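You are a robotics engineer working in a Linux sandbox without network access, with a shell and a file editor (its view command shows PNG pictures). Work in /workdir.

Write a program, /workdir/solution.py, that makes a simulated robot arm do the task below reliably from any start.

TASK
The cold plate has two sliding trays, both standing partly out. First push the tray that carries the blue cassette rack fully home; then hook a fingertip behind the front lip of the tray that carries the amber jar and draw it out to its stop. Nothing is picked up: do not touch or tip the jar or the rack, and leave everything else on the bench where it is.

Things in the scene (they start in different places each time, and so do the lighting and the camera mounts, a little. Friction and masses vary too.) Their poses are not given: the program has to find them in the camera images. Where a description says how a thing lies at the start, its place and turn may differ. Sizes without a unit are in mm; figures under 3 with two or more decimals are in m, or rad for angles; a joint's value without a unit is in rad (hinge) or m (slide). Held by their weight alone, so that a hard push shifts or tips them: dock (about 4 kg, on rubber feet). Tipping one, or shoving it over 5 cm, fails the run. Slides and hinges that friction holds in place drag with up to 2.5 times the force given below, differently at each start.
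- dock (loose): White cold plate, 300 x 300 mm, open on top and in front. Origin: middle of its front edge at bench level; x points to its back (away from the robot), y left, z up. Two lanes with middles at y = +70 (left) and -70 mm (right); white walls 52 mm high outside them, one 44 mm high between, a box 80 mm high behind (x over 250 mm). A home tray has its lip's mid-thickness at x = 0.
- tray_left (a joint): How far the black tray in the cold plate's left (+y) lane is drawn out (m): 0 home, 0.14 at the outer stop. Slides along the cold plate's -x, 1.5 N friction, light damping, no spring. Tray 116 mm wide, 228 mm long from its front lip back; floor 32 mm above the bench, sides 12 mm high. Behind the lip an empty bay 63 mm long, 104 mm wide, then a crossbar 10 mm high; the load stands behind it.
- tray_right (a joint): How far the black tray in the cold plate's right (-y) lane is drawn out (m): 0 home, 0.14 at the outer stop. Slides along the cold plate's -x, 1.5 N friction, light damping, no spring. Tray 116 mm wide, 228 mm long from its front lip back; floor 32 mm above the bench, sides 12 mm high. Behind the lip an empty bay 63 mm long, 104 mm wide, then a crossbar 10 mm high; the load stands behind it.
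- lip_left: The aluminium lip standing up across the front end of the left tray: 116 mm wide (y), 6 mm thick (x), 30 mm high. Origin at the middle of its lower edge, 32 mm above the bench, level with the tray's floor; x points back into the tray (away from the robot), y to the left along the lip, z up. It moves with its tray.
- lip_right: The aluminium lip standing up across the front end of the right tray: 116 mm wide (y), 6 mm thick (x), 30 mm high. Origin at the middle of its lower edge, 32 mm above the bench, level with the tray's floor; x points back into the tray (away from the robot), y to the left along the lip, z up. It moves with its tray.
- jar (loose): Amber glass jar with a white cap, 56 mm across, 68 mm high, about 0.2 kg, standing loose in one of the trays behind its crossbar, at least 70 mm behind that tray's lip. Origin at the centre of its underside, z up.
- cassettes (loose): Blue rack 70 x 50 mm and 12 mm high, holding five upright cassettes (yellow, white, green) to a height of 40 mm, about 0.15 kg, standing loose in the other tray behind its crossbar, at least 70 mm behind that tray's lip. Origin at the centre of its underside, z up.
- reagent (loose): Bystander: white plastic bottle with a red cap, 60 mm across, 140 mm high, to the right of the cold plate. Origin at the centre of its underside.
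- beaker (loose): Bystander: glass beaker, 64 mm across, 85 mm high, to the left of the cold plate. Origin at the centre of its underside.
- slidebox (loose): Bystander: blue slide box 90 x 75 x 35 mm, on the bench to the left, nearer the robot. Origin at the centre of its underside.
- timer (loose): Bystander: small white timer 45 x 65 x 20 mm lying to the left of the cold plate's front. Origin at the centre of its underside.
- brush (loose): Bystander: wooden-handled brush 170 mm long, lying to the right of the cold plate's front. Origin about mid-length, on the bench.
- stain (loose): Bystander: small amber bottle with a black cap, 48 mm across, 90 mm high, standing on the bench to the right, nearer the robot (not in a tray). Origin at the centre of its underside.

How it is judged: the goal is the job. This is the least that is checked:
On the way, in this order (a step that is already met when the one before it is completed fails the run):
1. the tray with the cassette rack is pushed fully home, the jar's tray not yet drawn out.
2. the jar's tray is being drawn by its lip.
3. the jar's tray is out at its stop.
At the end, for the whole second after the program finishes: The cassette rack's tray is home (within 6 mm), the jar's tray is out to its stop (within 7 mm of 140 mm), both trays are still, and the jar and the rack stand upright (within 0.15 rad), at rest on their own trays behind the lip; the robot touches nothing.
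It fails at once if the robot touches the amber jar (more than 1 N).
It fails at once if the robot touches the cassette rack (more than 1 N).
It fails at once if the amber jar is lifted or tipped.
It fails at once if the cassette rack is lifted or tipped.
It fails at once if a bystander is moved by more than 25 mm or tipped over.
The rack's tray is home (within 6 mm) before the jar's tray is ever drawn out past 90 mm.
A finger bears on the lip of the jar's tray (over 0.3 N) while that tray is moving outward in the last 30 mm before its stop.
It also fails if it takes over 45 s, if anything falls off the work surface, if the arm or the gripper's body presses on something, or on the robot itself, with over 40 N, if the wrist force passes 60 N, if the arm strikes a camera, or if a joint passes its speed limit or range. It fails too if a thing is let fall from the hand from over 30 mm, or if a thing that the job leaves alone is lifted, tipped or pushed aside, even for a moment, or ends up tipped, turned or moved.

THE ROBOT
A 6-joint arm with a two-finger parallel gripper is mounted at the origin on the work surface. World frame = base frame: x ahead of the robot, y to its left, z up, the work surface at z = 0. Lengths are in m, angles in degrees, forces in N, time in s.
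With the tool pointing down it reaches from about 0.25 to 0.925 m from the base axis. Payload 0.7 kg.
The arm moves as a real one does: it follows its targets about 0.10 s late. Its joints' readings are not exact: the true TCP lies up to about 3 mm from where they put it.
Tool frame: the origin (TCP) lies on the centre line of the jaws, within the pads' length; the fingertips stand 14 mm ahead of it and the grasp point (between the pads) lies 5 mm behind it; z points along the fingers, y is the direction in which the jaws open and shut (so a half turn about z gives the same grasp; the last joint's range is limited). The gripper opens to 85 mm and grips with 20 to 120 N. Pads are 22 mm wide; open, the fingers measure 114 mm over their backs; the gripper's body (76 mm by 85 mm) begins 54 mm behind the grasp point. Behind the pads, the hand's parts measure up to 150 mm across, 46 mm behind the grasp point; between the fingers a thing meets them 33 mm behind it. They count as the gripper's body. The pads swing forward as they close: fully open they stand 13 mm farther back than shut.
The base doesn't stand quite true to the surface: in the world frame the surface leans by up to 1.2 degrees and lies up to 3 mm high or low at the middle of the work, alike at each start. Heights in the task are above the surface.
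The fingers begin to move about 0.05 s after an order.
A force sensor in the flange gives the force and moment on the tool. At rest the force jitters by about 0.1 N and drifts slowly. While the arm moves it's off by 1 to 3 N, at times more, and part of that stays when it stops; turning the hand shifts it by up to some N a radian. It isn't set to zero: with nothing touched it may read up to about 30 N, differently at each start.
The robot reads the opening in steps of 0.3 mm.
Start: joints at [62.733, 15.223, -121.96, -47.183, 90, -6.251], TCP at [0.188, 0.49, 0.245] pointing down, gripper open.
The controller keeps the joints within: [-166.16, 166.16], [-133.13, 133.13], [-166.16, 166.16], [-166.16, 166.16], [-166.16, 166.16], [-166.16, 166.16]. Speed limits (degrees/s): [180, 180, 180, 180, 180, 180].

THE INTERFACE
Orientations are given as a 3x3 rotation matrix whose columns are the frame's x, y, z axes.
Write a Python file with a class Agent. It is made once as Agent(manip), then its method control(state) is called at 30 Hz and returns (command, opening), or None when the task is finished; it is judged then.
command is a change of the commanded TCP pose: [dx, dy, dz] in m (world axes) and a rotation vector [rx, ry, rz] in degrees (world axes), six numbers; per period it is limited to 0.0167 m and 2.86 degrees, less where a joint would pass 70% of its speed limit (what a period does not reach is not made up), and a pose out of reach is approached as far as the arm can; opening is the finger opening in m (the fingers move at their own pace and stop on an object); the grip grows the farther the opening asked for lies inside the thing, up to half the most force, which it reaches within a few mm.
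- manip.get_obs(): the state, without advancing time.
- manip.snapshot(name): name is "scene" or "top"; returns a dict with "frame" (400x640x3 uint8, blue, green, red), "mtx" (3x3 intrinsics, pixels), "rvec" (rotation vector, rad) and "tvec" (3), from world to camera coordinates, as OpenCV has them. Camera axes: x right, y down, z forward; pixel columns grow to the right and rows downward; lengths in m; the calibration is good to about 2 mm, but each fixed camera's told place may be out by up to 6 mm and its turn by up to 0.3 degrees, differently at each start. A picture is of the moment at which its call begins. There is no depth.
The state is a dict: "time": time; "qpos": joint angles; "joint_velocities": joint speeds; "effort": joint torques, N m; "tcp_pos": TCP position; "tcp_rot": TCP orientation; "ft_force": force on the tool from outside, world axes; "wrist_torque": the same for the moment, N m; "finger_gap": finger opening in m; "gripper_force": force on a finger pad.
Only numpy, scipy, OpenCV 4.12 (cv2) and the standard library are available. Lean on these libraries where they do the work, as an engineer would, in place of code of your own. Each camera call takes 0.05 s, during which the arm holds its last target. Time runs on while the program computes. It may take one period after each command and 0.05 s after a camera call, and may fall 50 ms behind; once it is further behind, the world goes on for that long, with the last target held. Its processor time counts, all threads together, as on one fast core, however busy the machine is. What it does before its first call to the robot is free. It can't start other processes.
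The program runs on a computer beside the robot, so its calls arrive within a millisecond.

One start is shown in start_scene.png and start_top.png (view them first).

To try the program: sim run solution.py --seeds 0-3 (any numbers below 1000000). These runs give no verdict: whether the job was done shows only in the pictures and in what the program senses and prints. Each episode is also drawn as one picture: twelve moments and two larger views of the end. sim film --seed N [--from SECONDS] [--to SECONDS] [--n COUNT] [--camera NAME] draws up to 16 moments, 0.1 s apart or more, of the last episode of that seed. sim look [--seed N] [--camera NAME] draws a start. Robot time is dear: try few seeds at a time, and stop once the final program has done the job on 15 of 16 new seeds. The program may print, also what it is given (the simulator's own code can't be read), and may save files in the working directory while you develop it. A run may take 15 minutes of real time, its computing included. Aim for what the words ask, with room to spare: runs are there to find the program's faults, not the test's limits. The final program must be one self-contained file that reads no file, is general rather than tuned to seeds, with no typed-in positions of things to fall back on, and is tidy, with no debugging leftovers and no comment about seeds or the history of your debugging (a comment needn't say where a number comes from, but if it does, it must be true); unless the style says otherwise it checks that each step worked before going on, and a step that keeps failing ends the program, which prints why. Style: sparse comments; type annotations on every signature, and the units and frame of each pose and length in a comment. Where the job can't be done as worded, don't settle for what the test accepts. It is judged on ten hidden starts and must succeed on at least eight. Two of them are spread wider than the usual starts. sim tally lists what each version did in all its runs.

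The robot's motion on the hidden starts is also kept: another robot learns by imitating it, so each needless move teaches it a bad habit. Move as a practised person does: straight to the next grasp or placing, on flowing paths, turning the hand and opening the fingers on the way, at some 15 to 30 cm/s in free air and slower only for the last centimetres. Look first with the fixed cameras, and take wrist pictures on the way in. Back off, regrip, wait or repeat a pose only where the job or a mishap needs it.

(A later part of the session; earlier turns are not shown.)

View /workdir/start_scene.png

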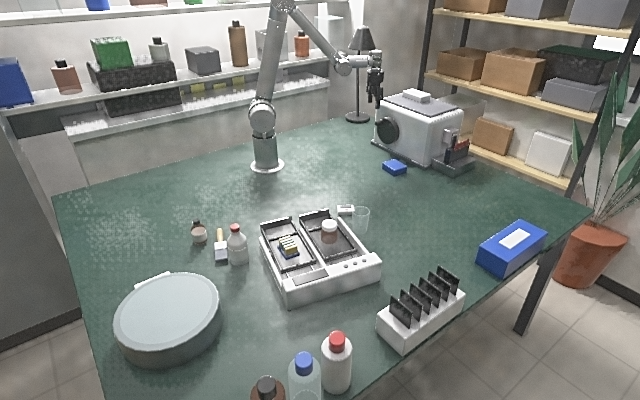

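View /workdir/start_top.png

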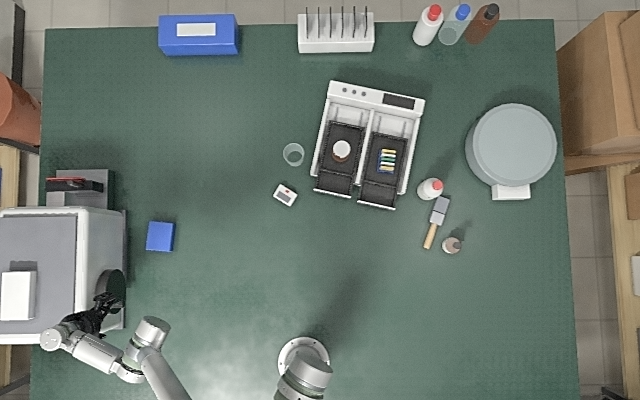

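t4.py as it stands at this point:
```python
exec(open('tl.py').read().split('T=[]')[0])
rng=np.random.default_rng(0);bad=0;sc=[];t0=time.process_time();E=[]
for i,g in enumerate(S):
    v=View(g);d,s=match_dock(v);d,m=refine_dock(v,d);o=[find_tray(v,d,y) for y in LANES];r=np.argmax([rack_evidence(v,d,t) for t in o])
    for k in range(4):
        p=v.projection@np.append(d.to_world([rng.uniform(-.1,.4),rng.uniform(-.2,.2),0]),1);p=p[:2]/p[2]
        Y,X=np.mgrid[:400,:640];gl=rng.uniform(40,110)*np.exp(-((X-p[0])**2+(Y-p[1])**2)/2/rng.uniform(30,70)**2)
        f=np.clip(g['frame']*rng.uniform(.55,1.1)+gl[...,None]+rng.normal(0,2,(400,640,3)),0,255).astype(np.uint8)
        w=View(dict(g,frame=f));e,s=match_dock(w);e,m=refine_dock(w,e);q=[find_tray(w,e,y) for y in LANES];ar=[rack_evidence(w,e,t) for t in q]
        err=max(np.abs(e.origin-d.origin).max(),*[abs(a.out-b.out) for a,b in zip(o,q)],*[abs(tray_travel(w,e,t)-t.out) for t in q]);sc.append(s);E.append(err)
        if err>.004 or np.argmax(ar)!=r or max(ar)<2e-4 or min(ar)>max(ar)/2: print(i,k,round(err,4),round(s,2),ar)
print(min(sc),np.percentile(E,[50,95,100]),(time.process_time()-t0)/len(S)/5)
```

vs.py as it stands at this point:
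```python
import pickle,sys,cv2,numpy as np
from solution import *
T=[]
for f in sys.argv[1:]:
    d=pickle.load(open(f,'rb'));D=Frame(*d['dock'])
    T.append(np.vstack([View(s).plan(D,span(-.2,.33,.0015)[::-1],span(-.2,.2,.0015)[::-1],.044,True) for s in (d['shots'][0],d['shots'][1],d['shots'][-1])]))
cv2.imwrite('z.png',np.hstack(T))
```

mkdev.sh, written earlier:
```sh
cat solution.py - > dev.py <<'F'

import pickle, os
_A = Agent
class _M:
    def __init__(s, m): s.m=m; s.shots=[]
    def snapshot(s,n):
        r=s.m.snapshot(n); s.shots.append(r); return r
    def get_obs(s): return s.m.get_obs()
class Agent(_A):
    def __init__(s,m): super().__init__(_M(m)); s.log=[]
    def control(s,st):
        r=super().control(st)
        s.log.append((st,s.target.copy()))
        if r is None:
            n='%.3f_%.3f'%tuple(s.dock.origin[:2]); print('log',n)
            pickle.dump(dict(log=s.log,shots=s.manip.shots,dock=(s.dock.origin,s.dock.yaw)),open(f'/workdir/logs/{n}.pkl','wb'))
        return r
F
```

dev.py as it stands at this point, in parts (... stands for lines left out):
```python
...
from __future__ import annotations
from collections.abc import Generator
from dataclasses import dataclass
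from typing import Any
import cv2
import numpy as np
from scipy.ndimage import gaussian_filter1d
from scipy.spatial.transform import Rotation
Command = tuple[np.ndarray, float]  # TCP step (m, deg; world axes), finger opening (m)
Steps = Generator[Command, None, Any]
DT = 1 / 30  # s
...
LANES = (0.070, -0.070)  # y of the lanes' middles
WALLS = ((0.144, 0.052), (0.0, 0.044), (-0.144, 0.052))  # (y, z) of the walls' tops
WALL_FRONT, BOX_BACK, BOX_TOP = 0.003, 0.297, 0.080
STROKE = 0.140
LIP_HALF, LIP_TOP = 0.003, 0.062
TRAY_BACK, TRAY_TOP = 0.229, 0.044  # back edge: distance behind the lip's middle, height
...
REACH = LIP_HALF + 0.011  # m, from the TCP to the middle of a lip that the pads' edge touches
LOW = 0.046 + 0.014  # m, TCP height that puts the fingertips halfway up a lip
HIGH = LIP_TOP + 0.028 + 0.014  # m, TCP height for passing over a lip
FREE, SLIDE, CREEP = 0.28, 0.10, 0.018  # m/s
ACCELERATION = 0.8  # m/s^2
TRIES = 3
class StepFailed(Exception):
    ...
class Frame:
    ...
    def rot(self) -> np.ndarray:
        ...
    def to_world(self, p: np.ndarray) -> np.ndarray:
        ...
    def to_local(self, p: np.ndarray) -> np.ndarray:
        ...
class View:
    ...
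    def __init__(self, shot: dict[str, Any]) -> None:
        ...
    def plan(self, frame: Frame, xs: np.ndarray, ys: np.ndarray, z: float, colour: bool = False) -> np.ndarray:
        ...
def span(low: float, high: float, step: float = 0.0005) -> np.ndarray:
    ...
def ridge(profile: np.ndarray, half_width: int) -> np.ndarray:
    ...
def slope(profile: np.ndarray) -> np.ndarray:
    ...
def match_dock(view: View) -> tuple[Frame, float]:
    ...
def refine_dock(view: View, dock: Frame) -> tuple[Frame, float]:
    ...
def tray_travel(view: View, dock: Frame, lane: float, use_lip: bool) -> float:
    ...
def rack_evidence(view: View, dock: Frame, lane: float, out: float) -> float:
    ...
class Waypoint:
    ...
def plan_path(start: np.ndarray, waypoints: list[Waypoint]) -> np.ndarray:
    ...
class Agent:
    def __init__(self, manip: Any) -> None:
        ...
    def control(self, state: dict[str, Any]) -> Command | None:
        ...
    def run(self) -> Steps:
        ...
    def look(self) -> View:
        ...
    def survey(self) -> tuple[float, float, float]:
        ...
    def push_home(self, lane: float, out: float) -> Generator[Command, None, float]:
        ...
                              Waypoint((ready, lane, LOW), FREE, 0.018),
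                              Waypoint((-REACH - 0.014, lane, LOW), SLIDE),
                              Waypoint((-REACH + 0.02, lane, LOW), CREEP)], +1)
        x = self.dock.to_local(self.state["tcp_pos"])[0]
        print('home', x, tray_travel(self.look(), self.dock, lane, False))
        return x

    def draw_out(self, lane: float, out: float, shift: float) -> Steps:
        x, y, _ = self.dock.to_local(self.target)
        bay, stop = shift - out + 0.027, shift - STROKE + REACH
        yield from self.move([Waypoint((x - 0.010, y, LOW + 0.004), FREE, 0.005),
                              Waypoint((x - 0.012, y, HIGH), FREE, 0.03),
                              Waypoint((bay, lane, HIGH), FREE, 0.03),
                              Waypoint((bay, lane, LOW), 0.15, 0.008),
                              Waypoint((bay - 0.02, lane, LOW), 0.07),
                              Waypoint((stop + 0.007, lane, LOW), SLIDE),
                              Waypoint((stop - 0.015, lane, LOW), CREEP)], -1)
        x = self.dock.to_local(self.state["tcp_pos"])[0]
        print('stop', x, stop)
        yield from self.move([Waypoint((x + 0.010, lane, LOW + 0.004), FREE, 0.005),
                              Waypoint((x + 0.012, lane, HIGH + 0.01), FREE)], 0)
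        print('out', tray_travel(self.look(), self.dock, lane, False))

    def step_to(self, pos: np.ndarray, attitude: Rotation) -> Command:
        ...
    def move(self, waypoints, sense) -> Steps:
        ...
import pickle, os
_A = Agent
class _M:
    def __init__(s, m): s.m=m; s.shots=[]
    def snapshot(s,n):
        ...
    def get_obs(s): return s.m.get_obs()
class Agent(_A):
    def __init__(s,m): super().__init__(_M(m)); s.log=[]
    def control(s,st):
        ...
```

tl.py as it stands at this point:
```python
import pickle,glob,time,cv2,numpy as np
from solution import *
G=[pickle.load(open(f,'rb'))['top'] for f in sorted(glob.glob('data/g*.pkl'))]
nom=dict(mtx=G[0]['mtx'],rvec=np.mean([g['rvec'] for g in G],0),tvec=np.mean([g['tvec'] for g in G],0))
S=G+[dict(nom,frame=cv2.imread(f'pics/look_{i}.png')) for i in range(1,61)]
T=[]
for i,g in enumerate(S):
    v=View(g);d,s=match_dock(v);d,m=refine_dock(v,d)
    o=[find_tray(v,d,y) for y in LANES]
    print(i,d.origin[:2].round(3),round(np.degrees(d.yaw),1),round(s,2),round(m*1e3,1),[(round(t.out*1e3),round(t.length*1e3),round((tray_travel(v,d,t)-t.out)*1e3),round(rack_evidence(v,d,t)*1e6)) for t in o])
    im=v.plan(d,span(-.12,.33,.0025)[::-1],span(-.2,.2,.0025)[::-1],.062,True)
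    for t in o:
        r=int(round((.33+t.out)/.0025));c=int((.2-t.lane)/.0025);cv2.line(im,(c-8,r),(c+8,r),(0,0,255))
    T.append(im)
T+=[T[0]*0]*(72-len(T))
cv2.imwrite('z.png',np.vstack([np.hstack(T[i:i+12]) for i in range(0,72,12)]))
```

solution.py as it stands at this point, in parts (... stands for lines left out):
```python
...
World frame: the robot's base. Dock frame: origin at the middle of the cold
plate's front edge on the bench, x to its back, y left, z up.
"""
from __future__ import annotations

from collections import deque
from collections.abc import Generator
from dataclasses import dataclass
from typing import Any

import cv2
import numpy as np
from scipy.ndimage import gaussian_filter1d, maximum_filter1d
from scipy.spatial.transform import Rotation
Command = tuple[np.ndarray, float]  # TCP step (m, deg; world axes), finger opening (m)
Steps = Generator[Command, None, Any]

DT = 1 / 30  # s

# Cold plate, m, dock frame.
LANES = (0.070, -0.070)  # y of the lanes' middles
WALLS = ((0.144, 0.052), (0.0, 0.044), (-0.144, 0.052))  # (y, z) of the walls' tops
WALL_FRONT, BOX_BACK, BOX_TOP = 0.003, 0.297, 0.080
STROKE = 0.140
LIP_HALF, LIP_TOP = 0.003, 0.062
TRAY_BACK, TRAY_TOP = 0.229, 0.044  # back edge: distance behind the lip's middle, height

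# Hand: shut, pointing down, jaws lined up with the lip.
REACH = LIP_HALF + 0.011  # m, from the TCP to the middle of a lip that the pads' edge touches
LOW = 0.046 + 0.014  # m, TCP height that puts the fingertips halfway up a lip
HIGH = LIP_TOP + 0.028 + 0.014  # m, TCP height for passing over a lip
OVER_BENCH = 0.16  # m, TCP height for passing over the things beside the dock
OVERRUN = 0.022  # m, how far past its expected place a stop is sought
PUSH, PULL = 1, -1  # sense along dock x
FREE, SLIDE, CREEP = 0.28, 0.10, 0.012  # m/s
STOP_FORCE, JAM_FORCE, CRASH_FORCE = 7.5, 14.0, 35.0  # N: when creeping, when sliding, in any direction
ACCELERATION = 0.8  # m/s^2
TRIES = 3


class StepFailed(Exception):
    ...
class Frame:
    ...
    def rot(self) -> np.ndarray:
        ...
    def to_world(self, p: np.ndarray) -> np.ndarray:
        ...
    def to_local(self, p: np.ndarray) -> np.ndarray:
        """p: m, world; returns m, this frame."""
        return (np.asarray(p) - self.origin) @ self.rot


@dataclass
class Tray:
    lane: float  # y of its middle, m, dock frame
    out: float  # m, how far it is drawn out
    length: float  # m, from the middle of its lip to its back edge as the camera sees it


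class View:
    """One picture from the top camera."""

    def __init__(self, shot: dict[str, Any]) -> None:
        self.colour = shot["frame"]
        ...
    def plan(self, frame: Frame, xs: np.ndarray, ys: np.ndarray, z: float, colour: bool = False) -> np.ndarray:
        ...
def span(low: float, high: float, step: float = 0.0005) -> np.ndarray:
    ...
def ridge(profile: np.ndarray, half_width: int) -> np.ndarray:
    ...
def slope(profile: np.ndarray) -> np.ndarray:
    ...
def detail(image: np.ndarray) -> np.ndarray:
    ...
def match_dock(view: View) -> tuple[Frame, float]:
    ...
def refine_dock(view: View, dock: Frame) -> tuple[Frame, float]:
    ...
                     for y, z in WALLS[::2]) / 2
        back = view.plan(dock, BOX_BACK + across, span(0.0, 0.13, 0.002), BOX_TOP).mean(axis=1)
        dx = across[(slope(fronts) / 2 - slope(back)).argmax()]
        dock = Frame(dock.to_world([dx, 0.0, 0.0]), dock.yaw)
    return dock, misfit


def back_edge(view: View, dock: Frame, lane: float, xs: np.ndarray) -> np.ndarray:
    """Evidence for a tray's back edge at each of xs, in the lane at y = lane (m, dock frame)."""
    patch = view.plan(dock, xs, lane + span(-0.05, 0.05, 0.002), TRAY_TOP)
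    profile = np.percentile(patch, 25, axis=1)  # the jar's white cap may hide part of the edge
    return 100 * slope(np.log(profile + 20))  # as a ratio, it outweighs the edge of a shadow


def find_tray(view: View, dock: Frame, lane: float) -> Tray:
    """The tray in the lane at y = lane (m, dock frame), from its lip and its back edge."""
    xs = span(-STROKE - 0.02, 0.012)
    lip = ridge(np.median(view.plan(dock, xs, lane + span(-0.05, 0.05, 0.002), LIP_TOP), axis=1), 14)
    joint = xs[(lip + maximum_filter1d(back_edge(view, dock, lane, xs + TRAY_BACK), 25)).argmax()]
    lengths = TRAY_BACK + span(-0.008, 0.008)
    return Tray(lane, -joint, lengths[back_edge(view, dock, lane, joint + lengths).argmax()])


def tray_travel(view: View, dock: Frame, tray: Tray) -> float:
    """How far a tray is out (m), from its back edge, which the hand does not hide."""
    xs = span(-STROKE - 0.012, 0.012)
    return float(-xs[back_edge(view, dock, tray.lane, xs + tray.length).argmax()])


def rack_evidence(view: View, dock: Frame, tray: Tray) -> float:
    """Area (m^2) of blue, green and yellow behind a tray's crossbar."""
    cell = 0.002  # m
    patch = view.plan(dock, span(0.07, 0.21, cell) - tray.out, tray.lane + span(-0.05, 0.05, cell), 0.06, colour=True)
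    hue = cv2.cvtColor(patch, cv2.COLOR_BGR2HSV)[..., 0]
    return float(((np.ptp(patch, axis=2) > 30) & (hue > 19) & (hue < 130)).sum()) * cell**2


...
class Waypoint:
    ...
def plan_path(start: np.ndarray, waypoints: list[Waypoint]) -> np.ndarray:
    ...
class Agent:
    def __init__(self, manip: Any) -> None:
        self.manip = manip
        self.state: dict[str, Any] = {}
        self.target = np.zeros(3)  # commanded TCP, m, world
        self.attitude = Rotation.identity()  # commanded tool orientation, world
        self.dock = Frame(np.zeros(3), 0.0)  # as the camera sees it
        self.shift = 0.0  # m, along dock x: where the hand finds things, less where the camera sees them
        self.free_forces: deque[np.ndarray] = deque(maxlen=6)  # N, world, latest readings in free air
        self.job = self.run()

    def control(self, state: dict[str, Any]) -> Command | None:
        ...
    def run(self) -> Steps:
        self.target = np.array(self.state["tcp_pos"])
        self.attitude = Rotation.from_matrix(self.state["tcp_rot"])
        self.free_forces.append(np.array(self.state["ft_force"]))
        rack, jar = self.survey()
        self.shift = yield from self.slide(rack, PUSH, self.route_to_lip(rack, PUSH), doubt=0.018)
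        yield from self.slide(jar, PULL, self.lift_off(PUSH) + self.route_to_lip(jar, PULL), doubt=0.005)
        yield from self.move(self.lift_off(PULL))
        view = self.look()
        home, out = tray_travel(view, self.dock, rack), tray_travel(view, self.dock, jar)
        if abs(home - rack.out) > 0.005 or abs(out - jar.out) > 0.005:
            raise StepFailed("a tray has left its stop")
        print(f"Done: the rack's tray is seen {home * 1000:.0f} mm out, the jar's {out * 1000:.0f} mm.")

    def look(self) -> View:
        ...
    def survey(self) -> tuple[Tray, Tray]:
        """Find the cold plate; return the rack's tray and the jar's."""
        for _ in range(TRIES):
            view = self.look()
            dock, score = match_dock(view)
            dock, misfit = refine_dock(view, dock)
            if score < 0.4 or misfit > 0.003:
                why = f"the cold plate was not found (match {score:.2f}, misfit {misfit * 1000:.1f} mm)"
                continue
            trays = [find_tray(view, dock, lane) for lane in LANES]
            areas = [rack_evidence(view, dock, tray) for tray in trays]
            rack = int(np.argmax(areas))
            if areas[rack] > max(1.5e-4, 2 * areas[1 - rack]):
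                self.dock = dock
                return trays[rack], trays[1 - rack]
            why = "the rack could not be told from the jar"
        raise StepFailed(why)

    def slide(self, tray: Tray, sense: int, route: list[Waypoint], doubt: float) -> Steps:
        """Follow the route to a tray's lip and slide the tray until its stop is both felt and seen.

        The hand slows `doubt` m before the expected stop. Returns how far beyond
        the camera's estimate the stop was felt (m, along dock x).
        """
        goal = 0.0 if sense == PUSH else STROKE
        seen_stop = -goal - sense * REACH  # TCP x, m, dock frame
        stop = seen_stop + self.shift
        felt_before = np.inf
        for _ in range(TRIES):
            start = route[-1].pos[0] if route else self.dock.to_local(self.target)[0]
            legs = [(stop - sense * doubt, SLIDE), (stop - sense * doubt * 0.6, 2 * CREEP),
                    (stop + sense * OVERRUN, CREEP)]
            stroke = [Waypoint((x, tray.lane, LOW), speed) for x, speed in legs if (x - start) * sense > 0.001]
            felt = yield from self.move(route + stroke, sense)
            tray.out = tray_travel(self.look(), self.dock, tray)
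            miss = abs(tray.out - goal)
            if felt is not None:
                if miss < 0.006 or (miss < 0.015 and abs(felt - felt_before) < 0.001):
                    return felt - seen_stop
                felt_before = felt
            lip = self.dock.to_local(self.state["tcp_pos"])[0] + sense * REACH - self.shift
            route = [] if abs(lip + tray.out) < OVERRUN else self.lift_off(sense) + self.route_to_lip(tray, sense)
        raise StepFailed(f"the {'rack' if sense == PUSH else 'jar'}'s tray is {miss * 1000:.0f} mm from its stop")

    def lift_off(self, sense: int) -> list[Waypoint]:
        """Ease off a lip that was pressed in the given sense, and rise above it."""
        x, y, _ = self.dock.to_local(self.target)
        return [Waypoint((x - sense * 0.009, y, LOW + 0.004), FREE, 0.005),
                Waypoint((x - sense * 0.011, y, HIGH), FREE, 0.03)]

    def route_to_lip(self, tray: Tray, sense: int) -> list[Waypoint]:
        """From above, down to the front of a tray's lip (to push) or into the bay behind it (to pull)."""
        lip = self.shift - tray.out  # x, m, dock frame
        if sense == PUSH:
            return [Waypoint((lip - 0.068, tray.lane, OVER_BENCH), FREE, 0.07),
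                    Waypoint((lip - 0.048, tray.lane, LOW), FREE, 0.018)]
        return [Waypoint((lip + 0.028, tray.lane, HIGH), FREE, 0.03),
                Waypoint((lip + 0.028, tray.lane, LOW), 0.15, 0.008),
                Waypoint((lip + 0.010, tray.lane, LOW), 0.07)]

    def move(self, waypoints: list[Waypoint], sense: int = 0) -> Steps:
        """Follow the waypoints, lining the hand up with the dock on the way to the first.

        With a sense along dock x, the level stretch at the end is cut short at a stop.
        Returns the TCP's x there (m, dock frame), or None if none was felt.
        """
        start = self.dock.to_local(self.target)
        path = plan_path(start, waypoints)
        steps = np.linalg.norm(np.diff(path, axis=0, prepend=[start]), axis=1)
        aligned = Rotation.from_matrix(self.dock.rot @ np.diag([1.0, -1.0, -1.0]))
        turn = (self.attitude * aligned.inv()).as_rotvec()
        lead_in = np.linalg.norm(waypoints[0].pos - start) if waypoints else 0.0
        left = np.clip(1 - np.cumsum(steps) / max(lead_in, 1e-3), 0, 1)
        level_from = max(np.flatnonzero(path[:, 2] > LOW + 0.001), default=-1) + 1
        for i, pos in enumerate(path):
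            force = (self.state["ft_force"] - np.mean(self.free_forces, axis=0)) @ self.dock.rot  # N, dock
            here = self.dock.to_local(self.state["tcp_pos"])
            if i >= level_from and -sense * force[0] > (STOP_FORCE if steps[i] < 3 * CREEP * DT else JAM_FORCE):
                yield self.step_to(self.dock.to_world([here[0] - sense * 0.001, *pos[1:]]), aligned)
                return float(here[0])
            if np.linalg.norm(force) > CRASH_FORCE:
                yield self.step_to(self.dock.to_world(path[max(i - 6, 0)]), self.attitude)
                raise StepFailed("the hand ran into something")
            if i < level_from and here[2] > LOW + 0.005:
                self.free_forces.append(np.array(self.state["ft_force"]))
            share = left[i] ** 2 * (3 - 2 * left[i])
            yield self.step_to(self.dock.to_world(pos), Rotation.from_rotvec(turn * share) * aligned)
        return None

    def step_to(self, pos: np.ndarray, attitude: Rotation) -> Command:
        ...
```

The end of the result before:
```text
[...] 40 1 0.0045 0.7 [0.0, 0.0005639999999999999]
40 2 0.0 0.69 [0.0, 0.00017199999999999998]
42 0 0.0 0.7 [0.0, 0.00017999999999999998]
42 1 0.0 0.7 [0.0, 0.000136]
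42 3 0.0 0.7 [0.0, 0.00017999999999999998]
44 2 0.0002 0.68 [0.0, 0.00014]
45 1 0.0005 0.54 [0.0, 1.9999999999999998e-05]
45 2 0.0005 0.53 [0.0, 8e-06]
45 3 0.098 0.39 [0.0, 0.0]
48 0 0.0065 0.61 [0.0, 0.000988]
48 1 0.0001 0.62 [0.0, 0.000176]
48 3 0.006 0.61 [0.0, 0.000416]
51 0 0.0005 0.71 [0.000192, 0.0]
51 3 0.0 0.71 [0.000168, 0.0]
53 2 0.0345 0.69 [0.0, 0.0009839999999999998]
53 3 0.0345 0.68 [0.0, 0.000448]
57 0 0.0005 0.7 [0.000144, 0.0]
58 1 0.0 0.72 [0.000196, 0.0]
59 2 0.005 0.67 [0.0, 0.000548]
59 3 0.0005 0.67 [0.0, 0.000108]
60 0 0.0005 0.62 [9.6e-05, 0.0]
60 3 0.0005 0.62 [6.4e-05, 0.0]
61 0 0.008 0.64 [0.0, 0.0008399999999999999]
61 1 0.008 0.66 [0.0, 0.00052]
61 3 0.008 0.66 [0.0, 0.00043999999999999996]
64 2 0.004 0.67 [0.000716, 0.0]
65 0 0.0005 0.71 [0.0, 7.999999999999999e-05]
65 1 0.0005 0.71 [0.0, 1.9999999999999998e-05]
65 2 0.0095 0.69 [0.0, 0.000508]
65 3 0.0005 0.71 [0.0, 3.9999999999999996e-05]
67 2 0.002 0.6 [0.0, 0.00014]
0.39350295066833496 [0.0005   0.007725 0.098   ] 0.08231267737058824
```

```bash
cd /workdir; python3 - <<'E'
s=open('solution.py').read()
a=s.index("    patch = view.plan(dock, xs, lane + span(-0.05");b=s.index("def find_tray")
s=s[:a]+'''    along = span(0.04, 0.245)
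    patch = view.plan(dock, along, lane + span(-0.05, 0.05, 0.002), TRAY_TOP)
    profile = np.percentile(patch, 25, axis=1)  # the load may hide part of the edge
    dark = np.median(profile[along < 0.085])  # tray here, however far it is out
    profile = profile.clip(dark, (dark + profile.max()) / 2)  # drops creases in the tray and shadows behind it
    return np.interp(xs, along, slope(profile))


'''+s[b:]
s=s.replace('''    hue = cv2.cvtColor(patch, cv2.COLOR_BGR2HSV)[..., 0]
    return float(((np.ptp(patch, axis=2) > 30) & (hue > 19) & (hue < 130)).sum()) * cell**2''','''    hue, saturation, _ = cv2.split(cv2.cvtColor(patch, cv2.COLOR_BGR2HSV))
    coloured = (np.ptp(patch, axis=2) > 20) & (saturation > 35) & (hue > 19) & (hue < 130)
    return float(coloured.sum()) * cell**2''')
open('solution.py','w').write(s)
E
python3 tl.py | cut -c1-110; python3 t4.py
```

```text
0 [ 0.523 -0.05 ] -6.5 0.72 0.3 [(49, 228, 0, 2360), (37, 228, 0, 0)]
1 [ 0.572 -0.087] 3.2 0.71 0.4 [(32, 228, 0, 2532), (45, 228, 0, 0)]
2 [ 0.586 -0.003] 8.2 0.7 0.3 [(65, 229, 0, 2728), (32, 229, 0, 0)]
3 [0.513 0.151] -2.8 0.7 0.4 [(54, 230, 0, 2728), (33, 229, 0, 0)]
4 [ 0.625 -0.028] -17.0 0.68 0.4 [(49, 228, 0, 0), (41, 229, 0, 2572)]
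5 [0.592 0.141] -10.8 0.59 0.6 [(40, 225, 0, 2524), (63, 226, 0, 0)]
6 [0.591 0.104] 15.9 0.73 0.2 [(30, 230, 0, 0), (37, 230, 0, 2192)]
7 [0.588 0.163] -8.8 0.74 0.2 [(29, 230, 0, 0), (42, 229, 0, 2616)]
8 [0.532 0.156] -16.6 0.72 0.5 [(66, 231, 0, 2284), (51, 230, 0, 0)]
9 [0.58  0.147] -16.1 0.7 2.3 [(64, 232, 0, 0), (39, 232, 0, 2944)]
10 [ 0.512 -0.02 ] -6.5 0.64 1.6 [(49, 224, 0, 2020), (41, 224, 0, 0)]
11 [0.551 0.047] 15.5 0.68 1.3 [(67, 233, 0, 0), (36, 232, 0, 2472)]
12 [0.617 0.095] -14.8 0.65 2.0 [(48, 232, 0, 0), (64, 232, 0, 2828)]
13 [0.55  0.083] -0.2 0.55 1.3 [(44, 227, 0, 1812), (37, 230, 0, 0)]
14 [ 0.551 -0.15 ] -14.1 0.66 0.8 [(53, 226, 0, 0), (57, 226, 0, 2716)]
15 [ 0.627 -0.004] 9.9 0.64 0.7 [(44, 229, 0, 0), (28, 228, 0, 2556)]
16 [ 0.601 -0.016] 16.3 0.57 2.1 [(70, 228, 0, 1984), (43, 228, 0, 0)]
17 [0.549 0.061] -7.3 0.7 1.4 [(55, 233, 0, 2896), (39, 234, 0, 0)]
18 [ 0.567 -0.029] 16.9 0.74 0.5 [(53, 228, 0, 2592), (34, 228, 0, 0)]
19 [ 0.531 -0.046] 7.7 0.72 0.8 [(56, 229, 0, 0), (30, 230, 0, 2200)]
20 [0.587 0.126] -19.6 0.66 1.0 [(32, 226, 0, 0), (49, 226, 0, 1980)]
21 [ 0.604 -0.072] -10.5 0.67 1.1 [(51, 228, 0, 2776), (39, 228, 0, 0)]
22 [ 0.606 -0.18 ] 7.5 0.65 2.4 [(62, 234, 0, 2724), (64, 234, 0, 0)]
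23 [ 0.635 -0.019] 14.2 0.62 2.5 [(34, 228, 0, 0), (38, 230, 0, 2652)]
24 [0.546 0.113] 20.1 0.68 2.3 [(58, 236, 0, 2408), (62, 235, 0, 0)]
25 [ 0.599 -0.098] 10.8 0.68 0.6 [(30, 229, 0, 2536), (47, 228, 0, 0)]
26 [0.584 0.142] 3.4 0.73 0.7 [(30, 232, 0, 3088), (53, 231, 0, 0)]
27 [ 0.506 -0.116] -13.9 0.65 2.0 [(66, 235, 0, 2784), (37, 236, 0, 0)]
28 [ 0.545 -0.104] 7.2 0.7 0.7 [(50, 231, 0, 0), (49, 232, 0, 2148)]
29 [0.561 0.016] 4.4 0.61 0.2 [(50, 224, 0, 1856), (58, 225, 0, 0)]
30 [ 0.591 -0.111] -12.1 0.7 1.4 [(57, 226, 0, 0), (29, 226, 0, 2380)]
31 [ 0.513 -0.235] -12.2 0.67 1.4 [(31, 225, 0, 0), (57, 224, 0, 2860)]
32 [ 0.56  -0.133] -2.8 0.66 1.4 [(47, 232, 0, 2292), (41, 232, 0, 0)]
33 [0.521 0.01 ] -14.3 0.67 0.7 [(57, 232, 0, 2140), (32, 230, 0, 0)]
34 [0.594 0.008] 11.2 0.58 0.4 [(53, 226, 0, 2216), (57, 225, 0, 0)]
35 [ 0.501 -0.032] -18.2 0.63 0.1 [(65, 224, 0, 1776), (46, 224, 0, 0)]
36 [0.526 0.043] -3.1 0.68 0.2 [(32, 232, 0, 0), (53, 231, 0, 1976)]
37 [ 0.61  -0.041] 19.5 0.72 0.3 [(40, 230, 0, 2632), (30, 231, 0, 0)]
38 [ 0.496 -0.084] -12.8 0.67 1.8 [(33, 225, 0, 0), (45, 224, 0, 2336)]
39 [0.56 0.03] -14.3 0.67 0.3 [(31, 230, 0, 0), (67, 230, 0, 2036)]
40 [ 0.535 -0.134] 19.3 0.7 0.3 [(57, 228, 0, 0), (30, 227, 0, 2844)]
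41 [ 0.532 -0.092] 3.8 0.69 1.5 [(45, 225, 0, 0), (30, 224, 0, 2364)]
42 [ 0.514 -0.073] 17.5 0.7 0.3 [(56, 229, 0, 0), (58, 229, 0, 1904)]
43 [ 0.516 -0.006] 20.4 0.74 0.5 [(35, 228, 0, 2564), (33, 227, 0, 0)]
44 [0.57  0.153] -4.8 0.68 2.4 [(67, 234, 0, 0), (64, 234, 0, 2272)]
45 [0.621 0.008] 6.4 0.53 0.4 [(45, 224, 0, 0), (45, 224, 0, 1604)]
46 [ 0.568 -0.034] -6.5 0.7 0.7 [(36, 227, 0, 0), (48, 226, 0, 2260)]
47 [0.53  0.018] 16.6 0.68 0.8 [(48, 226, 0, 0), (48, 224, 0, 1884)]
48 [ 0.553 -0.001] 13.5 0.62 2.1 [(36, 230, 0, 0), (72, 230, 0, 1992)]
49 [0.548 0.098] -12.5 0.74 1.2 [(52, 234, 0, 2912), (54, 232, 0, 0)]
50 [0.565 0.147] 7.7 0.67 2.4 [(57, 235, 0, 0), (55, 235, 0, 2372)]
51 [0.504 0.161] 7.7 0.71 2.4 [(64, 234, 0, 2644), (72, 234, 0, 0)]
52 [0.524 0.199] 5.7 0.67 2.1 [(65, 233, 0, 0), (70, 232, 0, 2488)]
53 [ 0.601 -0.053] -10.8 0.69 1.2 [(64, 232, 0, 0), (55, 230, 0, 2724)]
54 [ 0.581 -0.075] -6.1 0.64 0.2 [(64, 228, 0, 0), (34, 226, 0, 2556)]
55 [0.515 0.049] 3.1 0.72 1.1 [(57, 226, 0, 2628), (37, 226, 0, 0)]
56 [ 0.537 -0.027] 8.8 0.67 0.6 [(41, 226, 0, 2656), (64, 226, 0, 0)]
57 [ 0.506 -0.039] 8.9 0.7 0.4 [(45, 228, 0, 2188), (35, 226, 0, 0)]
58 [0.547 0.222] -7.3 0.72 2.2 [(61, 234, 0, 2816), (64, 234, 0, 0)]
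59 [0.557 0.199] -13.3 0.7 0.3 [(41, 229, 0, 0), (28, 227, 0, 1692)]
60 [ 0.51 -0.16] 3.1 0.62 0.3 [(49, 226, 0, 1692), (58, 224, 0, 0)]
61 [ 0.573 -0.094] 13.8 0.66 1.2 [(40, 230, 0, 0), (63, 230, 0, 2008)]
62 [ 0.584 -0.008] -12.4 0.72 0.5 [(63, 228, 0, 0), (30, 227, 0, 2672)]
63 [0.578 0.002] 5.7 0.61 1.7 [(42, 230, 0, 2440), (61, 228, 0, 0)]
64 [0.504 0.135] 3.8 0.69 0.9 [(41, 224, 0, 2544), (54, 226, 0, 0)]
65 [0.499 0.209] -12.1 0.72 1.3 [(42, 234, 0, 0), (64, 232, 0, 2304)]
66 [0.59  0.042] -8.0 0.73 0.5 [(56, 229, 0, 2144), (65, 229, 0, 0)]
67 [ 0.584 -0.04 ] -7.6 0.61 1.2 [(63, 224, 0, 0), (38, 222, 0, 2076)]
36 0 0.0105 0.68 [0.0, 0.000272]
45 3 0.0717 0.39 [0.0, 0.000316]
48 0 0.0065 0.61 [0.0, 0.001648]
48 3 0.006 0.61 [0.0, 0.001408]
0.39350295066833496 [0.00014612 0.001      0.07172676] 0.09132528952352942
```

```bash
cd /workdir; rm logs/*; sh mkdev.sh; sim run dev.py --seeds 1-4; cat > sm.py <<'E'
import pickle,glob,sys,numpy as np
from solution import *
for f in sorted(glob.glob('logs/*.pkl')):
    d=pickle.load(open(f,'rb'));D=Frame(*d['dock'])
    T=np.array([D.to_local(t) for s,t in d['log']]);P=np.array([D.to_local(s['tcp_pos']) for s,t in d['log']]);F=np.array([s['ft_force']@D.rot for s,t in d['log']]);tm=np.array([s['time'] for s,t in d['log']])
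    lv=T[:,2]<LOW+.001;idx=np.flatnonzero(np.diff(lv.astype(int)))+1
    print(f,'shots',len(d['shots']),'T',tm[-1].round(2))
    for a,b in zip(idx[::2],idx[1::2]):
        f0=F[a-6:a].mean(0);fx=(F[a:b+5]-f0)[:,0];sg=np.sign(T[b-1,0]-T[a,0]);fx=-sg*fx;v=np.diff(T[a-1:b,0])*sg*30
        k=np.flatnonzero(v<-.001);k=k[k>5][0];slow=(v[:k]<3*CREEP)
        print('   stop x',(P[a+k,0]*1e3).round(1),'fast max',fx[:k][~slow].max().round(1),'creep med/max',np.median(fx[:k][slow]).round(1),fx[:k-1][slow[:-1]].max().round(1),'creep s',round(slow.sum()/30,2),fx[k-2:k+6].round(0))
E
python3 sm.py
```

```text
seed 1: ran (9.78 s)
  peaks (forces smoothed over 0.04 s; joint_speed as a share of its limit): {'wrist_N': 14.15, 'joint_speed': 0.26}
  printed:
    Stopped: a tray has left its stop.
    log 0.513_0.151
seed 2: ran (9.0 s)
  peaks (forces smoothed over 0.04 s; joint_speed as a share of its limit): {'wrist_N': 19.61, 'joint_speed': 0.3}
  printed:
    Done: the rack's tray is seen 1 mm out, the jar's 143 mm.
    log 0.523_-0.050
seed 3: ran (9.3 s)
  peaks (forces smoothed over 0.04 s; joint_speed as a share of its limit): {'wrist_N': 16.75, 'joint_speed': 0.25}
  printed:
    Done: the rack's tray is seen 6 mm out, the jar's 143 mm.
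    log 0.572_-0.087
seed 4: ran (10.17 s)
  peaks (forces smoothed over 0.04 s; joint_speed as a share of its limit): {'wrist_N': 14.99, 'joint_speed': 0.22}
  printed:
    Done: the rack's tray is seen 0 mm out, the jar's 140 mm.
    log 0.625_-0.028
seed 1 drawn, picture: /workdir/pics/film_13_1.png
seed 2 drawn, picture: /workdir/pics/film_13_2.png
seed 3 drawn, picture: /workdir/pics/film_13_3.png
seed 4 drawn, picture: /workdir/pics/film_13_4.png
4 run
logs/0.513_0.151.pkl shots 5 T 8.43
   stop x -6.9 fast max 4.9 creep med/max 2.9 3.6 creep s 1.9 [ 3.  7. 10. 12. 10. 10. 10. 10.]
   stop x -119.5 fast max 5.5 creep med/max 3.2 3.8 creep s 0.53 [ 4.  7.  8.  9. 11.  8.  8.  6.]
logs/0.523_-0.050.pkl shots 4 T 7.65
   stop x -21.8 fast max 6.1 creep med/max 3.2 3.8 creep s 0.63 [ 4.  4. 10. 13. 12. 12.  9. -1.]
   stop x -134.3 fast max 4.7 creep med/max 2.9 6.2 creep s 0.57 [ 6.  7.  9. 10.  9.  7.  7.  5.]
logs/0.572_-0.087.pkl shots 4 T 7.95
   stop x -17.1 fast max 2.5 creep med/max 3.1 3.7 creep s 1.03 [ 3.  2. 10. 13. 12. 12. 11.  0.]
   stop x -129.5 fast max 4.8 creep med/max 2.9 3.5 creep s 0.47 [ 3.  3.  8. 10. 10. 10. 10.  6.]
logs/0.625_-0.028.pkl shots 4 T 8.82
   stop x -9.4 fast max 3.6 creep med/max 1.7 2.5 creep s 1.67 [ 2.  2.  8. 10. 10. 10.  8. -0.]
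   stop x -121.7 fast max 5.1 creep med/max 2.8 3.6 creep s 0.5 [ 2.  6.  9. 11. 11. 11.  9.  3.]
```

```bash
cd /workdir; cat > vs.py <<'E'
import pickle,sys,cv2,numpy as np
from solution import *
T=[]
for f in sys.argv[1:]:
    d=pickle.load(open(f,'rb'));D=Frame(*d['dock']);V=[View(s) for s in d['shots']]
    tr=[find_tray(V[0],D,y) for y in LANES]
    print(f,[round(t.length*1e3) for t in tr],[[round(tray_travel(v,D,t)*1e3,1) for v in V] for t in tr])
    T.append(np.vstack([v.plan(D,span(-.05,.31,.001)[::-1],span(-.17,.17,.001)[::-1],.044,True) for v in (V[0],V[1],V[-1])]))
cv2.imwrite('z.png',np.hstack(T[:5]))
E
python3 vs.py logs/*.pkl
```

View /workdir/z.png

```text
logs/0.513_0.151.pkl [230, 229] [[54.0, 9.0, 9.0, 1.5, 1.5], [33.0, 34.0, 33.5, 142.0, 142.0]]
logs/0.523_-0.050.pkl [228, 228] [[49.5, 2.5, 1.5, 1.5], [37.5, 37.5, 143.0, 143.0]]
logs/0.572_-0.087.pkl [228, 228] [[32.0, 6.0, 6.0, 6.0], [45.5, 45.0, 142.5, 143.0]]
logs/0.625_-0.028.pkl [228, 229] [[49.5, 50.0, 140.5, 140.5], [41.0, 0.5, 0.5, 0.5]]
```

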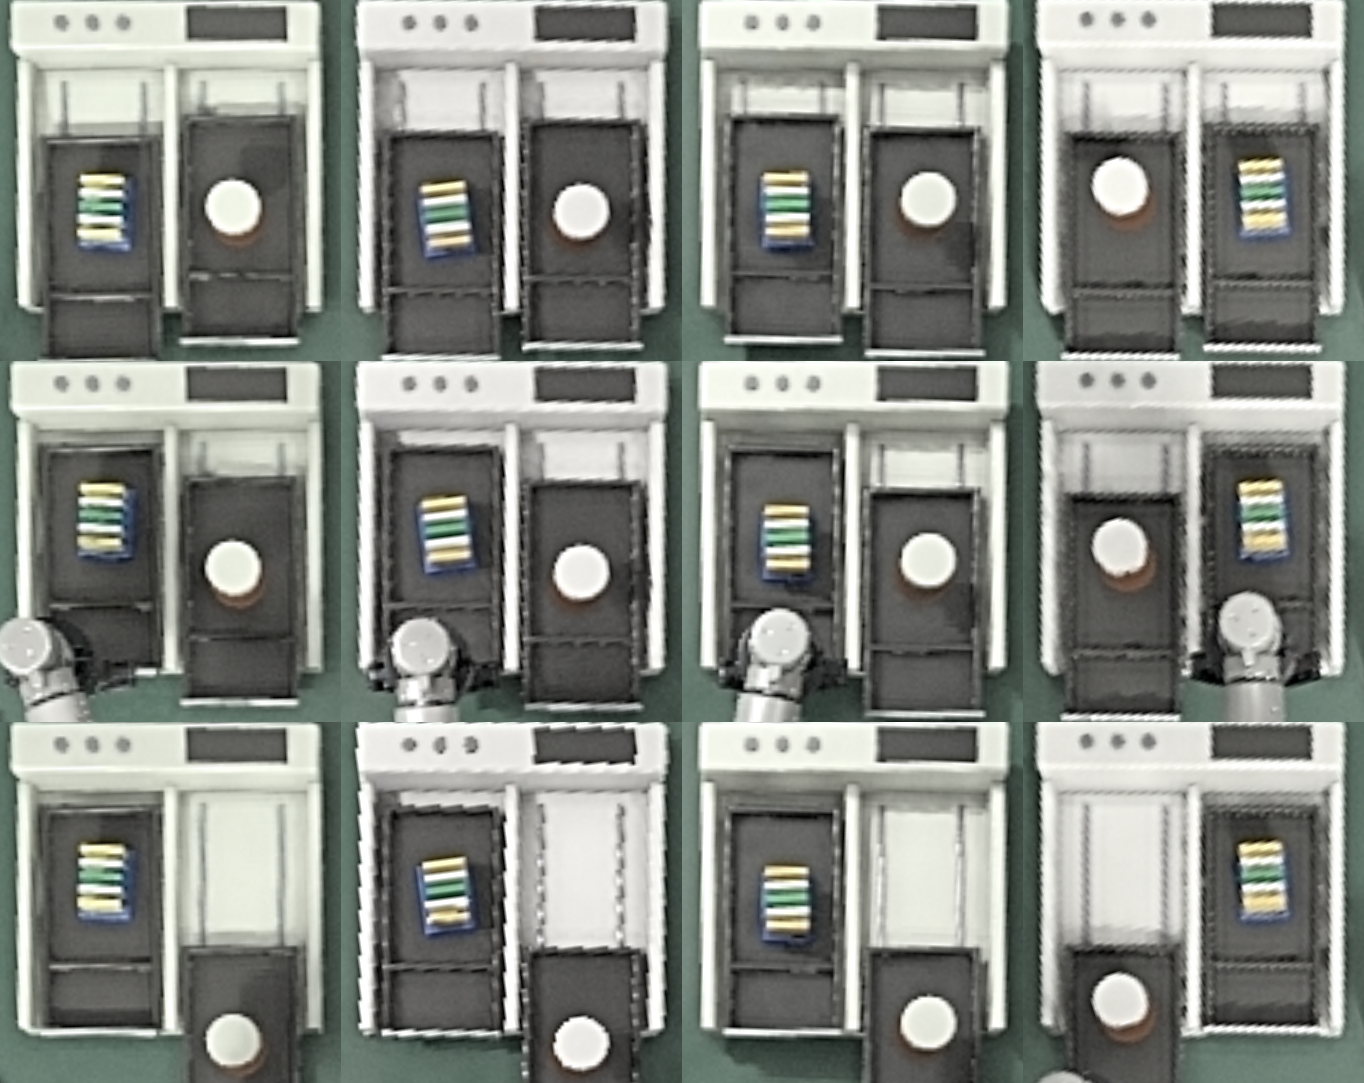

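```bash
cd /workdir; python3 - <<'E'
s=open('solution.py').read()
a=s.index("def back_edge");b=s.index("def rack_evidence")
s=s[:a]+'''def find_tray(view: View, dock: Frame, lane: float) -> Tray:
    """The tray in the lane at y = lane (m, dock frame), from its lip and its back edge."""
    xs, ys = span(-STROKE - 0.02, 0.012), lane + span(-0.05, 0.05, 0.002)
    lip = ridge(np.median(view.plan(dock, xs, ys, LIP_TOP), axis=1), 14)
    back = slope(np.percentile(view.plan(dock, xs + TRAY_BACK, ys, TRAY_TOP), 25, axis=1))
    return Tray(lane, float(-xs[(lip + maximum_filter1d(back, 25)).argmax()]))


def tray_travel(first: View, view: View, dock: Frame, tray: Tray) -> float:
    """How far a tray is out (m), from how its load has moved since the first view; the hand hides the lip."""
    cell, near, far, slack = 0.001, 0.085, 0.215, 0.012  # m; near and far are behind the lip
    ys, xs = tray.lane + span(-0.05, 0.05, 0.002), span(near - STROKE - slack, far + slack, cell)
    load = first.plan(dock, span(near, far, cell) - tray.first_out, ys, tray.load_top, colour=True)
    lane = view.plan(dock, xs, ys, tray.load_top, colour=True)
    return float(near - xs[cv2.matchTemplate(lane, load, cv2.TM_CCOEFF_NORMED).argmax()])


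'''+s[b:]
s=s.replace('''    out: float  # m, how far it is drawn out
    length: float  # m, from the middle of its lip to its back edge as the camera sees it
''','''    first_out: float  # m, how far it was out at the start
    load_top: float = RACK_TOP  # m above the bench
''')
s=s.replace("- tray.out, tray.lane + span(-0.05, 0.05, cell), 0.06, colour=True)","- tray.first_out, tray.lane + span(-0.05, 0.05, cell),\n                      RACK_TOP, colour=True)")
s=s.replace("0.003, 0.297, 0.080","0.005, 0.299, 0.080  # the x's are of the edges seen from above")
s=s.replace("\n# Hand: shut","RACK_TOP, JAR_TOP = 0.072, 0.100\n\n# Hand: shut")
s=s.replace("        self.shift = 0.0","        self.first_view: View | None = None\n        self.shift = 0.0")
s=s.replace('''                self.dock = dock
                return trays[rack], trays[1 - rack]''','''                self.dock, self.first_view = dock, view
                return trays[rack], replace(trays[1 - rack], load_top=JAR_TOP)''').replace("import dataclass","import dataclass, replace")
s=s.replace("self.route_to_lip(rack, PUSH), doubt=0.018","self.route_to_lip(rack.lane, rack.first_out, PUSH), 0.018")
s=s.replace("        yield from self.slide(jar, PULL, self.lift_off(PUSH) + self.route_to_lip(jar, PULL), doubt=0.005)",
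"        hop = self.lift_off(PUSH) + self.route_to_lip(jar.lane, jar.first_out, PULL)\n        yield from self.slide(jar, PULL, hop, doubt=0.004)")
s=s.replace("        self.shift = yield from self.slide(rack, PUSH, self.route_to_lip(rack.lane, rack.first_out, PUSH), 0.018)",
"        approach = self.route_to_lip(rack.lane, rack.first_out, PUSH)\n        self.shift = yield from self.slide(rack, PUSH, approach, doubt=0.018)")
s=s.replace('''tray_travel(view, self.dock, rack), tray_travel(view, self.dock, jar)
        if abs(home - rack.out) > 0.005 or abs(out - jar.out) > 0.005:
            raise StepFailed("a tray has left its stop")
        print(f"Done: the rack's tray is seen {home * 1000:.0f} mm out, the jar's {out * 1000:.0f} mm.")''',
'''(tray_travel(self.first_view, view, self.dock, tray) for tray in (rack, jar))
        result = f"the rack's tray is seen {home * 1000:.0f} mm out, the jar's {out * 1000:.0f} mm"
        if abs(home) > 0.006 or abs(out - STROKE) > 0.007:
            raise StepFailed(result)
        print(f"Done: {result}.")''')
s=s.replace('''            tray.out = tray_travel(self.look(), self.dock, tray)
            miss = abs(tray.out - goal)''','''            out = tray_travel(self.first_view, self.look(), self.dock, tray)
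            miss = abs(out - goal)''')
s=s.replace("            route = [] if abs(lip + tray.out) < OVERRUN else self.lift_off(sense) + self.route_to_lip(tray, sense)",
"            at_lip = abs(lip + out) < OVERRUN\n            route = [] if at_lip else self.lift_off(sense) + self.route_to_lip(tray.lane, out, sense)")
a=s.index("    def route_to_lip");b=s.index("    def move")
s=s[:a]+s[a:b].replace("tray: Tray,","lane: float, out: float,").replace("tray.lane","lane").replace("tray.out","out").replace('''(to pull)."""''','''(to pull).

        The tray lies at y = lane and is out by `out` (m, dock frame).
        """''')+s[b:]
s=s.replace('''            if np.linalg.norm(force) > CRASH_FORCE:''','''            aloft = i < level_from and here[2] > LOW + 0.005
            if (aloft or i >= level_from) and np.linalg.norm(force) > CRASH_FORCE:''').replace("            if i < level_from and here[2] > LOW + 0.005:\n","            if aloft:\n")
s=s.replace("0.28, 0.10, 0.012","0.28, 0.10, 0.013")
open('solution.py','w').write(s)
E
cat > vs.py <<'E'
import pickle,sys,cv2,numpy as np
from solution import *
for f in sys.argv[1:]:
    d=pickle.load(open(f,'rb'));V=[View(s) for s in d['shots']];D=refine_dock(V[0],match_dock(V[0])[0])[0]
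    tr=[find_tray(V[0],D,y) for y in LANES];r=int(np.argmax([rack_evidence(V[0],D,t) for t in tr]));tr=[tr[r],replace(tr[1-r],load_top=JAR_TOP)]
    print(f,[[round(tray_travel(V[0],v,D,t)*1e3,1) for v in V] for t in tr])
E
python3 vs.py logs/*.pkl; sed -i 's/round(t.out\*1e3),round(t.length\*1e3),round((tray_travel(v,d,t)-t.out)\*1e3)/round(t.first_out*1e3)/; s/t\.out/t.first_out/' tl.py; python3 tl.py | awk '{printf "%s %s %s | ", $1,$(NF-3),$(NF-1)}'
```

```text
logs/0.513_0.151.pkl [[52.0, 1.0, 1.0, 1.0, 1.0], [31.0, 31.0, 31.0, 138.0, 137.0]]
logs/0.523_-0.050.pkl [[47.0, 2.0, 3.0, 3.0], [35.0, 35.0, 140.0, 140.0]]
logs/0.572_-0.087.pkl [[30.0, 2.0, 2.0, 2.0], [43.0, 43.0, 139.0, 139.0]]
logs/0.625_-0.028.pkl [[39.0, -0.0, -0.0, -0.0], [47.0, 47.0, 136.0, 136.0]]
0 [(47, (35, | 1 [(30, (43, | 2 [(63, (30, | 3 [(52, (31, | 4 [(47, (39, | 5 [(38, (61, | 6 [(28, (35, | 7 [(27, (40, | 8 [(64, (49, | 9 [(62, (37, | 10 [(47, (39, | 11 [(65, (34, | 12 [(46, (62, | 13 [(42, (35, | 14 [(51, (55, | 15 [(42, (26, | 16 [(68, (41, | 17 [(53, (37, | 18 [(51, (32, | 19 [(54, (28, | 20 [(30, (47, | 21 [(49, (37, | 22 [(60, (62, | 23 [(32, (36, | 24 [(55, (59, | 25 [(28, (45, | 26 [(28, (51, | 27 [(64, (35, | 28 [(48, (47, | 29 [(48, (56, | 30 [(55, (27, | 31 [(29, (55, | 32 [(44, (38, | 33 [(55, (30, | 34 [(51, (55, | 35 [(63, (44, | 36 [(30, (51, | 37 [(38, (28, | 38 [(31, (43, | 39 [(29, (65, | 40 [(55, (28, | 41 [(43, (28, | 42 [(54, (56, | 43 [(33, (31, | 44 [(65, (62, | 45 [(43, (43, | 46 [(34, (46, | 47 [(46, (46, | 48 [(34, (70, | 49 [(51, (53, | 50 [(55, (53, | 51 [(62, (70, | 52 [(62, (68, | 53 [(62, (53, | 54 [(62, (32, | 55 [(55, (35, | 56 [(39, (62, | 57 [(43, (33, | 58 [(59, (62, | 59 [(38, (26, | 60 [(47, (56, | 61 [(38, (62, | 62 [(61, (28, | 63 [(40, (59, | 64 [(39, (52, | 65 [(39, (62, | 66 [(54, (63, | 67 [(61, (37, |
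```

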